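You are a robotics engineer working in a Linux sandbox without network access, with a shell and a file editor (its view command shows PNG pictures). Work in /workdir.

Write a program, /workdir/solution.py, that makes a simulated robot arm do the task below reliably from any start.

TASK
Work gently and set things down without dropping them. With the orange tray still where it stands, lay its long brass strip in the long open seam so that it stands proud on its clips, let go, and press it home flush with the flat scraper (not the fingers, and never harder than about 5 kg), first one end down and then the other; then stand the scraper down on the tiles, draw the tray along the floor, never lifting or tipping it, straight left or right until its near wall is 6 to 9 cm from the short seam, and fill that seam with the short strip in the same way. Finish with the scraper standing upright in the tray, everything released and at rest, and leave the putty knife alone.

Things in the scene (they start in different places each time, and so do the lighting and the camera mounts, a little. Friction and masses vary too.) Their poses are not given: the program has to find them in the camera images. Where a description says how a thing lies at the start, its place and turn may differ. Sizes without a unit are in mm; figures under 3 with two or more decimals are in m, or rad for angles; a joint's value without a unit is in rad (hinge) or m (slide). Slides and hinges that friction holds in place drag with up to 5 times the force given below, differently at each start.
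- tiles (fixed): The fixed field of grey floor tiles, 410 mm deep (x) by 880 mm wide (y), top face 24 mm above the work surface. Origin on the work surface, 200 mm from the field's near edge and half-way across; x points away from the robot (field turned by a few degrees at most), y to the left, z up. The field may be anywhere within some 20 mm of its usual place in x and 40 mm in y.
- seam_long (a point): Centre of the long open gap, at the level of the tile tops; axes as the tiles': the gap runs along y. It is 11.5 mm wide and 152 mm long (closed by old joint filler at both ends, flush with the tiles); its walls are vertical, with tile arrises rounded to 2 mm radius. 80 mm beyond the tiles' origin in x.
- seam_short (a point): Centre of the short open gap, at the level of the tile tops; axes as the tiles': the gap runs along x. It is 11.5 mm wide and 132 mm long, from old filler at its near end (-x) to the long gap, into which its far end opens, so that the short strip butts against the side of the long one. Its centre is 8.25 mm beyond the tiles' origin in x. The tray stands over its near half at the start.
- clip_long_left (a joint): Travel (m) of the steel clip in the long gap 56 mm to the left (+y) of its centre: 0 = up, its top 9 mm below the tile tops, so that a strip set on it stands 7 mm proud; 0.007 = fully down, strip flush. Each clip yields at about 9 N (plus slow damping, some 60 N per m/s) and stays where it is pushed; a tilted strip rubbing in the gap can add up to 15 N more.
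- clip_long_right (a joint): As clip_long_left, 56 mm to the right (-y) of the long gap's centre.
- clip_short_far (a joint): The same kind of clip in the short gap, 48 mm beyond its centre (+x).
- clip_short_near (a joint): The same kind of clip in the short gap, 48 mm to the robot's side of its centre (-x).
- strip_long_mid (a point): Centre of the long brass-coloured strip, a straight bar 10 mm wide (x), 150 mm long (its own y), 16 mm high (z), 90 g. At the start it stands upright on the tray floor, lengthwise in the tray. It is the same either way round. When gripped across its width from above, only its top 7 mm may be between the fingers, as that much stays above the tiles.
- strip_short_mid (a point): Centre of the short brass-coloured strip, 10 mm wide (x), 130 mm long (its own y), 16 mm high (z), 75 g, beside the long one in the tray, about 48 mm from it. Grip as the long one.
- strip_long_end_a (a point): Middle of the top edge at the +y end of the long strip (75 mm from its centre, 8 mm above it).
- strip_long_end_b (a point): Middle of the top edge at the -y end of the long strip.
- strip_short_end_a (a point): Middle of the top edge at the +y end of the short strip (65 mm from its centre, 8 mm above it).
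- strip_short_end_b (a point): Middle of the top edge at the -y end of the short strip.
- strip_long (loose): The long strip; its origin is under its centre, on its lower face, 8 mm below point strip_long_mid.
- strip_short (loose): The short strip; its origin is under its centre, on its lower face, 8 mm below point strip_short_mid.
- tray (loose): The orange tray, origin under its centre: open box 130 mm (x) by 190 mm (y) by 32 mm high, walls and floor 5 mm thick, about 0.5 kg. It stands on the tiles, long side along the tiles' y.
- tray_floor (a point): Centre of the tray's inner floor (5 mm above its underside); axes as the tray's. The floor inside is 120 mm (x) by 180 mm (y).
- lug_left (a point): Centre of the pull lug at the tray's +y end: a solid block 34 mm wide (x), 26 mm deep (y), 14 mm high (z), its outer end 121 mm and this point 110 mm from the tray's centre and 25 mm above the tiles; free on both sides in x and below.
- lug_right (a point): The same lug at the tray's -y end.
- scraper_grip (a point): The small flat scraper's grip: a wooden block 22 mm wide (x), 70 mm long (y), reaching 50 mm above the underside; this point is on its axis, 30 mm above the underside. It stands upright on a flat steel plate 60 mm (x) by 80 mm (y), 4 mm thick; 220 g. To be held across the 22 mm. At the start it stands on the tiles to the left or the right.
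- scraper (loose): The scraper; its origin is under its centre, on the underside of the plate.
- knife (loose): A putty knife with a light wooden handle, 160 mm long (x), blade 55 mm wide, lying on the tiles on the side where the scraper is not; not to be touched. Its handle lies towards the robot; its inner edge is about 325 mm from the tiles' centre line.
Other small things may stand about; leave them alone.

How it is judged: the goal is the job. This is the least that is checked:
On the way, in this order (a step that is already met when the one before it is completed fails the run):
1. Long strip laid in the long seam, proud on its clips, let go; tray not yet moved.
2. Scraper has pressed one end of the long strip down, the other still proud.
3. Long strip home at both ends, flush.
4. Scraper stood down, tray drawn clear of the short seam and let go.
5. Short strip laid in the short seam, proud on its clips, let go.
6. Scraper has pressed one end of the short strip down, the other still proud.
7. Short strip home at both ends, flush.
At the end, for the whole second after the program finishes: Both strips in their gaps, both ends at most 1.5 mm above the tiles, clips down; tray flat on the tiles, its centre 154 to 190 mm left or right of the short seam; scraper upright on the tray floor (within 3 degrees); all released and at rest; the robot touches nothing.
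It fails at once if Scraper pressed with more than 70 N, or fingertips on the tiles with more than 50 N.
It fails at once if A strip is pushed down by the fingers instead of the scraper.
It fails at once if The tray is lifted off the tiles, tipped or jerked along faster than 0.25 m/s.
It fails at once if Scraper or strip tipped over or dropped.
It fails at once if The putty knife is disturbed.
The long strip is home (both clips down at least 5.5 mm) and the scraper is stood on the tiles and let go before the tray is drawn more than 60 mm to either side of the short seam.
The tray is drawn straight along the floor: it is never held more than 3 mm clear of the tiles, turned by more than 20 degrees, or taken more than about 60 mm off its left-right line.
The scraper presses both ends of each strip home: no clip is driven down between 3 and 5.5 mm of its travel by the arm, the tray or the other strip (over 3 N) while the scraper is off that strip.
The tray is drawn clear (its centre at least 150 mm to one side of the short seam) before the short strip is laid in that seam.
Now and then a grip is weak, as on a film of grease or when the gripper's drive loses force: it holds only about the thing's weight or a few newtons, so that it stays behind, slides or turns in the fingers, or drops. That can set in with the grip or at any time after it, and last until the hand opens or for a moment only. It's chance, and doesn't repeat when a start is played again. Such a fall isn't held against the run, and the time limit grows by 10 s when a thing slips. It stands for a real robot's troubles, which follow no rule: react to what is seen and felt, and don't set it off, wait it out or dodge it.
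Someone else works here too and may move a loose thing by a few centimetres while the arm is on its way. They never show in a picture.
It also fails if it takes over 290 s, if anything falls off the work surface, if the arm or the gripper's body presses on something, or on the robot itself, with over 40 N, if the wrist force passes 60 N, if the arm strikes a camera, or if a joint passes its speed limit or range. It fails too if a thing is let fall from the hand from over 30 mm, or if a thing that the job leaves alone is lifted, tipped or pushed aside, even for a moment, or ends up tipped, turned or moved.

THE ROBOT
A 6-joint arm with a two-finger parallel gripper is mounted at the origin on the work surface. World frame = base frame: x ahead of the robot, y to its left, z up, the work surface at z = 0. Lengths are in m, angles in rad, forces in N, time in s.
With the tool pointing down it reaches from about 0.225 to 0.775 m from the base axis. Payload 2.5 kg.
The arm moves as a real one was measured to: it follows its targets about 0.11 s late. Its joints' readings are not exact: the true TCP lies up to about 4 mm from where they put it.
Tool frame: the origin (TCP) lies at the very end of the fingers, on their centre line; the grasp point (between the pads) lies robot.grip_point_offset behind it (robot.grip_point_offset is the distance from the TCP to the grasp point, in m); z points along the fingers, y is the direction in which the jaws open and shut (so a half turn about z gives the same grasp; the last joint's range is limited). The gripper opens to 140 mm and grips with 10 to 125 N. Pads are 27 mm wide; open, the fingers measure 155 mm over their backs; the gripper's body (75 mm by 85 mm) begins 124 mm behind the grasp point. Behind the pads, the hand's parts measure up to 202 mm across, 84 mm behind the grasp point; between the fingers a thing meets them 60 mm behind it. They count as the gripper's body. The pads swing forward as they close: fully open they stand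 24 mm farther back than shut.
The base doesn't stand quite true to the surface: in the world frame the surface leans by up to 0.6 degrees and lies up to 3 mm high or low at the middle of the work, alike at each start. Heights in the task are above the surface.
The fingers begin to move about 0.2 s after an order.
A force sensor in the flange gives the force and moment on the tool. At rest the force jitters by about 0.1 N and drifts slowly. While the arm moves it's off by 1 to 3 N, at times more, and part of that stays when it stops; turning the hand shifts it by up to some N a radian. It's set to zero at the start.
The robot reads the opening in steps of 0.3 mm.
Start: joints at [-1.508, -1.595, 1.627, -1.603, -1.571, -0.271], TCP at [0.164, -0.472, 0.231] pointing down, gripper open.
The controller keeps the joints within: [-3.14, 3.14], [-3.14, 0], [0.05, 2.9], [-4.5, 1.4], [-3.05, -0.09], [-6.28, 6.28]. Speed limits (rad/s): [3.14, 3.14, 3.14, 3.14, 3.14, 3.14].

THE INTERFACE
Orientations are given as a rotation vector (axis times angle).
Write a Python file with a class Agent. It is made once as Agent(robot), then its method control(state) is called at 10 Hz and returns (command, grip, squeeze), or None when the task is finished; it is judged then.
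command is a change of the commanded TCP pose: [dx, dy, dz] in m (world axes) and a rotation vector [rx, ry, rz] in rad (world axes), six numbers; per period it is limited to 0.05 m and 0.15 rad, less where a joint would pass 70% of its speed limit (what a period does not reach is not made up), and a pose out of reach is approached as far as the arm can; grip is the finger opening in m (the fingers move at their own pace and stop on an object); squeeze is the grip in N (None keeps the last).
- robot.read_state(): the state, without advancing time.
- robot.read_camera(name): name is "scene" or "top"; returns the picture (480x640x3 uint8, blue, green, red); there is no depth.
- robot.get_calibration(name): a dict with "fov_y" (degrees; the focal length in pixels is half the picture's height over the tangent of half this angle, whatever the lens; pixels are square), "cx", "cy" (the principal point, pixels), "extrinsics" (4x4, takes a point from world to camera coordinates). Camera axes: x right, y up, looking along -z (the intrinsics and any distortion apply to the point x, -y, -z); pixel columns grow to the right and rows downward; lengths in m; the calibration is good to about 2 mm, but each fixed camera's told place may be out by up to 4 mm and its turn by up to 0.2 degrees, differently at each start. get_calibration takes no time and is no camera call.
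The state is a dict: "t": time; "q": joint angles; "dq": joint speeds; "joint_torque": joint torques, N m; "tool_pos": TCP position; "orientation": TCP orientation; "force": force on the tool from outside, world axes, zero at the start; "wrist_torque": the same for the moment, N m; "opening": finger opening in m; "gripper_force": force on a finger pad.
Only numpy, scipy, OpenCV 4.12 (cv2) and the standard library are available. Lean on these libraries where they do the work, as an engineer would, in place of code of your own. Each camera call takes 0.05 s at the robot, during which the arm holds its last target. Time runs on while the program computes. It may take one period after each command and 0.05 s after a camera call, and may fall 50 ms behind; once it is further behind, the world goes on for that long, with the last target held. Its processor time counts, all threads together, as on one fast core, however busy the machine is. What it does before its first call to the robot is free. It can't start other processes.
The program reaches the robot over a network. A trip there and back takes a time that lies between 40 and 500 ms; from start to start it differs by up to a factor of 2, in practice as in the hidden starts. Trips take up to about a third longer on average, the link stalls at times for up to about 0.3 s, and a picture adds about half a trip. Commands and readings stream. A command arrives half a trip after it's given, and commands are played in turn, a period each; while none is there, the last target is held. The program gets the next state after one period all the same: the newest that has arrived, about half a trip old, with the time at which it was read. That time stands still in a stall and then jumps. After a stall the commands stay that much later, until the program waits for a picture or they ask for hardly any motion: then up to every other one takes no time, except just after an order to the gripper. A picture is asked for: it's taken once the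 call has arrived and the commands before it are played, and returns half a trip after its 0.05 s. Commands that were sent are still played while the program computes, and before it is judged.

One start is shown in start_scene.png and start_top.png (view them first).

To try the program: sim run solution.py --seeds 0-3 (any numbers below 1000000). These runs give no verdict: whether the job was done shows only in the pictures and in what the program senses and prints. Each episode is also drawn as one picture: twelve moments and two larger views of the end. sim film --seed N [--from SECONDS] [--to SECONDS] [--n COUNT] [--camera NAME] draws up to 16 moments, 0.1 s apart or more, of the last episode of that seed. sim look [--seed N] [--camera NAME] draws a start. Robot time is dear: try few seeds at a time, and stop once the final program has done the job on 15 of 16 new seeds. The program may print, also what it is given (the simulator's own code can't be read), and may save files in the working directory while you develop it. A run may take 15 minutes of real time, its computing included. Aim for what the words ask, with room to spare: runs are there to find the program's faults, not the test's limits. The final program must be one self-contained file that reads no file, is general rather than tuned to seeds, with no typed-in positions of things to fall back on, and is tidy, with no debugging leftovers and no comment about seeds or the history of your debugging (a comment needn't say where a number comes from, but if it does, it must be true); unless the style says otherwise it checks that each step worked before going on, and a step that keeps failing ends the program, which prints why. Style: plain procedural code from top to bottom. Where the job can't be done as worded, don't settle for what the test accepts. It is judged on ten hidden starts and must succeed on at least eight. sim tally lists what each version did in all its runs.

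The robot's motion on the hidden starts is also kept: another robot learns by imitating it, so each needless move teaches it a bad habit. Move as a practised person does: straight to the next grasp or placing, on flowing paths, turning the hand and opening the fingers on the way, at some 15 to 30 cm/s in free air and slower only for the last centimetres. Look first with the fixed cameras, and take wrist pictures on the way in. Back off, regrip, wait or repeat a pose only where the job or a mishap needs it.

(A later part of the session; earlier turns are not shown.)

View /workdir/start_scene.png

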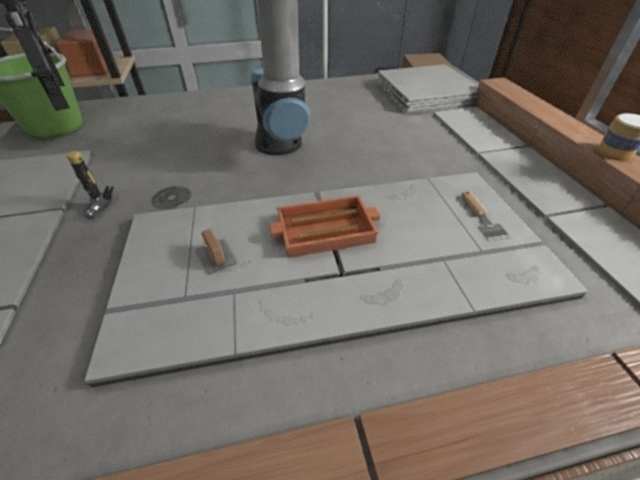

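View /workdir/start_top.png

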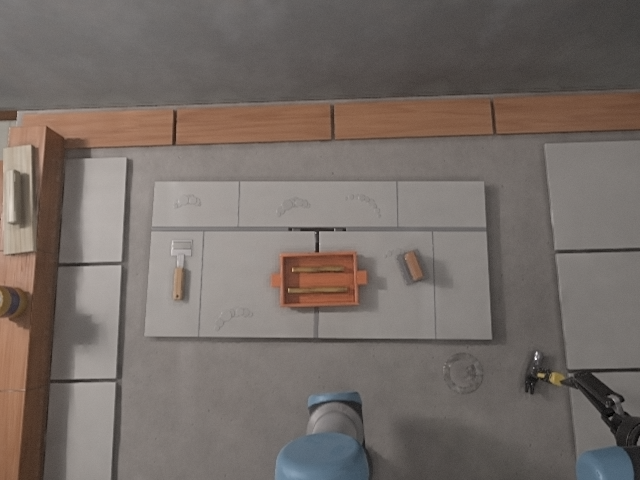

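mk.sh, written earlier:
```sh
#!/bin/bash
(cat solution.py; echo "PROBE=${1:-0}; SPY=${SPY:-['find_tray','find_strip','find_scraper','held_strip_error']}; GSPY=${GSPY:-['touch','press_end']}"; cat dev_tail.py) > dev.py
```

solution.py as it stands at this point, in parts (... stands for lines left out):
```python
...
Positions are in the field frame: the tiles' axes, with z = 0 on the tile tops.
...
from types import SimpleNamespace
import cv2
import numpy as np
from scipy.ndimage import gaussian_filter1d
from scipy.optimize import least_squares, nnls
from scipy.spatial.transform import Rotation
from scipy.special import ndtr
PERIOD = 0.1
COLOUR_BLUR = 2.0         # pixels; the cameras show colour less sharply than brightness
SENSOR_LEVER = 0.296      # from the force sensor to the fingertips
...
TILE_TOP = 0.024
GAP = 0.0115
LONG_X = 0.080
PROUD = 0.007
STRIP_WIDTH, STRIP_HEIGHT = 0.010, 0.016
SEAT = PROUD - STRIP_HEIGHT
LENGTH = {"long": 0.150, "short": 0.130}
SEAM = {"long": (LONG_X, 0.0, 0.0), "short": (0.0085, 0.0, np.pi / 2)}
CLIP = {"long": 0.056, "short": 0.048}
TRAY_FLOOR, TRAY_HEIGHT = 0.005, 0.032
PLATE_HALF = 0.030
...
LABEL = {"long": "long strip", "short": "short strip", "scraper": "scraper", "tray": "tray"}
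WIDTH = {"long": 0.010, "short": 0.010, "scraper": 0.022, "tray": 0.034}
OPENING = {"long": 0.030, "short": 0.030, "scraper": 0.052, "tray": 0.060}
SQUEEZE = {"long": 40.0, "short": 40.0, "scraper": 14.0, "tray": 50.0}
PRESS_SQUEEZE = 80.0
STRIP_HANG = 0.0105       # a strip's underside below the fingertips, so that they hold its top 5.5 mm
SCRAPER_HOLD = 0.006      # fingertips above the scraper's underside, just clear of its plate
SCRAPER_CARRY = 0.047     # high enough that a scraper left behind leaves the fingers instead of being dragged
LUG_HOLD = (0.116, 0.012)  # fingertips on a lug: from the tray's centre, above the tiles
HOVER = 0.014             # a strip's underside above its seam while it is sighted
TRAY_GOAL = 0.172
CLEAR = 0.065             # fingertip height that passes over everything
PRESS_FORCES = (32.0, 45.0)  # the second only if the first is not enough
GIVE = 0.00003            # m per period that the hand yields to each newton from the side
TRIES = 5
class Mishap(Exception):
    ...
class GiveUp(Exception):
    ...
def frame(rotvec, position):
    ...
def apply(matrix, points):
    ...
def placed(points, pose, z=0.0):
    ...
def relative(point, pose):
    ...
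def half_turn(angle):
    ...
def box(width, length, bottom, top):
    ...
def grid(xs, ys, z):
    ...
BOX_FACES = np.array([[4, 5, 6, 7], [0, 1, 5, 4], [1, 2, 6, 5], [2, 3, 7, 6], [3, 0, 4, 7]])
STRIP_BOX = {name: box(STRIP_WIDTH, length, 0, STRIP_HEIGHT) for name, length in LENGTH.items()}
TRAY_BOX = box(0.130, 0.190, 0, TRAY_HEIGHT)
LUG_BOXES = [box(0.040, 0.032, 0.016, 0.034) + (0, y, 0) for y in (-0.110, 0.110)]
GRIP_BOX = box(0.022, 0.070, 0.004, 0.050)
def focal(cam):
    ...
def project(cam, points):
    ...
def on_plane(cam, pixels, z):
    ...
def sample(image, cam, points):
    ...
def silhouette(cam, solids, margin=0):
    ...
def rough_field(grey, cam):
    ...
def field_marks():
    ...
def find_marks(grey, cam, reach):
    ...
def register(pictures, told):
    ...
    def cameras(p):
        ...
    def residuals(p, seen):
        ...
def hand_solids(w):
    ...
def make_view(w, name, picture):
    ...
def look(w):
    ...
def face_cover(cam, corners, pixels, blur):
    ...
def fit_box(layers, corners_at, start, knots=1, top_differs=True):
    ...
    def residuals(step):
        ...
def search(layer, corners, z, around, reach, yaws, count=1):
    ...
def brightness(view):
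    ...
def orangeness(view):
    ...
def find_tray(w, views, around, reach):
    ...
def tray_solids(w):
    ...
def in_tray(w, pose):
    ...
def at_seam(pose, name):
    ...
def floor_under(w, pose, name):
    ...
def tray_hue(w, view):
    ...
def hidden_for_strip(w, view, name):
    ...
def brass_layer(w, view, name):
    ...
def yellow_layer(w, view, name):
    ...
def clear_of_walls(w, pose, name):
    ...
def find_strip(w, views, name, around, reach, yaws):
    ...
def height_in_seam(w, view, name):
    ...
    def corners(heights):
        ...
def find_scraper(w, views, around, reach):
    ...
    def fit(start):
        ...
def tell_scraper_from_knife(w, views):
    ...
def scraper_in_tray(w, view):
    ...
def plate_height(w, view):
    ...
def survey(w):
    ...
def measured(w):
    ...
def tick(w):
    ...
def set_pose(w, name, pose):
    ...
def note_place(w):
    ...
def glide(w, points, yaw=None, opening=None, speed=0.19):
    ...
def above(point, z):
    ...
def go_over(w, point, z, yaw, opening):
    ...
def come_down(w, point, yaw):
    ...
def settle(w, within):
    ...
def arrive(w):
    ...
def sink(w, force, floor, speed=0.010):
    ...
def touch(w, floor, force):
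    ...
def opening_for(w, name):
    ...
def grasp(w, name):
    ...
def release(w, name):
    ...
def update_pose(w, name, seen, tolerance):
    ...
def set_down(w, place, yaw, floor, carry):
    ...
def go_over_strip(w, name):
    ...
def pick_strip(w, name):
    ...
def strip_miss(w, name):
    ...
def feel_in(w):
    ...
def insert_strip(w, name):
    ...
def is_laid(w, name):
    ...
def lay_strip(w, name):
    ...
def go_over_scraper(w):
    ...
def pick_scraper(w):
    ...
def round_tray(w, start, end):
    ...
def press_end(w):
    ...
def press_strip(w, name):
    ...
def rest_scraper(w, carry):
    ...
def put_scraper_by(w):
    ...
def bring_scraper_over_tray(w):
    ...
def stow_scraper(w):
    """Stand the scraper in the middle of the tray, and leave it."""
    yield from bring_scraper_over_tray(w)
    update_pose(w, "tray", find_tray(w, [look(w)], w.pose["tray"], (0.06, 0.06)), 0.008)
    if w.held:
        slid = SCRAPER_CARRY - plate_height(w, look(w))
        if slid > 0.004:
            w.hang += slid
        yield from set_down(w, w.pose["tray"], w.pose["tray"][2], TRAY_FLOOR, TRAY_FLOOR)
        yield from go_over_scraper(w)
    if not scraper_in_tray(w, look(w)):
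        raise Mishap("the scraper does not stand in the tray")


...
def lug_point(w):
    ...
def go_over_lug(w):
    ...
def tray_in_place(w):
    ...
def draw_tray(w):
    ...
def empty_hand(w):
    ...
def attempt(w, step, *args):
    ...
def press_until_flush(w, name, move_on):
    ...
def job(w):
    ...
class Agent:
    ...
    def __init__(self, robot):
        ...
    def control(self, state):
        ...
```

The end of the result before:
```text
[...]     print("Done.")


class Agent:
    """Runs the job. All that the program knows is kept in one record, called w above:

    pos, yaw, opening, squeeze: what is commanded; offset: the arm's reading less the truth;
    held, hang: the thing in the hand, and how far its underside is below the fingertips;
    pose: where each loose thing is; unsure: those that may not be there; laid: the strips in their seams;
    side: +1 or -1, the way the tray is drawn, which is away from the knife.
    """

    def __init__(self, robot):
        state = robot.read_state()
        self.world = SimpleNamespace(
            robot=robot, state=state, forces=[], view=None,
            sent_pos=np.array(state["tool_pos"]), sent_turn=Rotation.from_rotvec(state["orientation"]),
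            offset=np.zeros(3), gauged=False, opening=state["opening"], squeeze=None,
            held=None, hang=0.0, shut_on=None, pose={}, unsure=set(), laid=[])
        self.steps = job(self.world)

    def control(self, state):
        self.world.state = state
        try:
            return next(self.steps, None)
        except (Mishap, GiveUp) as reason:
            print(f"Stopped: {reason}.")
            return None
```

```bash
cd /workdir && sed -i 's/if slid > 0.004:/if slid > 0.005:/' solution.py && ./mk.sh && time sim run dev.py --seeds 28-31 2>&1 | tail -80
```

```text
seed 28: ran (68.52 s, 1.97 s of it while the program computed)
  peaks (forces smoothed over 0.04 s; joint_speed as a share of its limit): {'wrist_N': 25.97, 'joint_speed': 0.52}
  printed:
    13.3 feel_in -9.273668345273398 at [80.82 -1.21  1.23] F 0.0 n 26
    22.3 press met 13.4 end 6.2 travel 7.2 plateau 13
    25.7 press met 13.3 end 6.5 travel 6.8 plateau 13
    43.4 feel_in -8.798395062231876 at [ 6.6  -2.98  1.7 ] F 1.8 n 31
    48 s: the scraper slipped out of the fingers.
    49.2 MOVED scraper [   85.42  -125.2  -1882.29] -> [   78.61  -124.56 -1603.87]
    58.2 press met 13.2 end 6.1 travel 7.1 plateau 14
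    61.9 press met 13.2 end 6.4 travel 6.9 plateau 12
    Done.
    saved 572_-40 offset [ 0.78  0.   -2.78]
seed 29: ran (67.58 s, 1.75 s of it while the program computed)
  peaks (forces smoothed over 0.04 s; joint_speed as a share of its limit): {'wrist_N': 26.32, 'joint_speed': 0.54}
  printed:
    14.7 feel_in -9.44557147422322 at [77.14  1.13  1.05] F 1.5 n 34
    23.9 press met 13.0 end 5.9 travel 7.1 plateau 13
    28.1 press met 13.0 end 6.1 travel 6.9 plateau 12
    47.5 feel_in -8.953882098169123 at [9.64 0.93 1.55] F 1.9 n 38
    56.4 press met 13.2 end 6.2 travel 7.0 plateau 13
    60.6 press met 13.4 end 6.7 travel 6.7 plateau 13
    Done.
    saved 545_54 offset [-2.94  0.   -0.99]
seed 30: ran (64.03 s, 1.49 s of it while the program computed)
  peaks (forces smoothed over 0.04 s; joint_speed as a share of its limit): {'wrist_N': 26.94, 'joint_speed': 0.53}
  printed:
    13.8 feel_in -10.63211117581445 at [80.85 -0.98 -0.13] F 1.2 n 36
    23.2 press met 12.6 end 5.8 travel 6.8 plateau 13
    26.9 press met 12.2 end 5.9 travel 6.2 plateau 13
    36.8 MOVED short [-30.79 172.91 -19.42] -> [-27.6  170.54 -17.46]
    45.1 feel_in -9.094875688207205 at [4.87 0.24 1.41] F 0.9 n 37
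    53.5 press met 13.6 end 6.7 travel 6.8 plateau 13
    57.5 press met 13.8 end 6.9 travel 7.0 plateau 13
    Done.
    saved 507_-11 offset [ 0.78  0.   -0.68]
seed 31: ran (63.02 s, 1.97 s of it while the program computed)
  peaks (forces smoothed over 0.04 s; joint_speed as a share of its limit): {'wrist_N': 25.31, 'joint_speed': 0.55}
  printed:
    13.8 feel_in -9.469999255834956 at [78.12  0.02  1.03] F 1.8 n 26
    22.3 press met 13.3 end 6.5 travel 6.8 plateau 13
    26.1 press met 13.4 end 6.9 travel 6.5 plateau 12
    44.2 feel_in -8.917679813358566 at [ 9.28 -0.17  1.58] F 1.4 n 29
    52.4 press met 13.1 end 6.2 travel 6.9 plateau 12
    56.5 press met 13.4 end 6.6 travel 6.8 plateau 13
    Done.
    saved 608_10 offset [-1.94  0.   -3.83]
seed 28 drawn, picture: /workdir/pics/film_54_28.png
seed 29 drawn, picture: /workdir/pics/film_54_29.png
seed 30 drawn, picture: /workdir/pics/film_54_30.png
seed 31 drawn, picture: /workdir/pics/film_54_31.png
4 run

real	1m26.959s
user	0m0.046s
sys	0m0.001s
```

View /workdir/pics/film_54_28.png

View /workdir/pics/film_54_30.png

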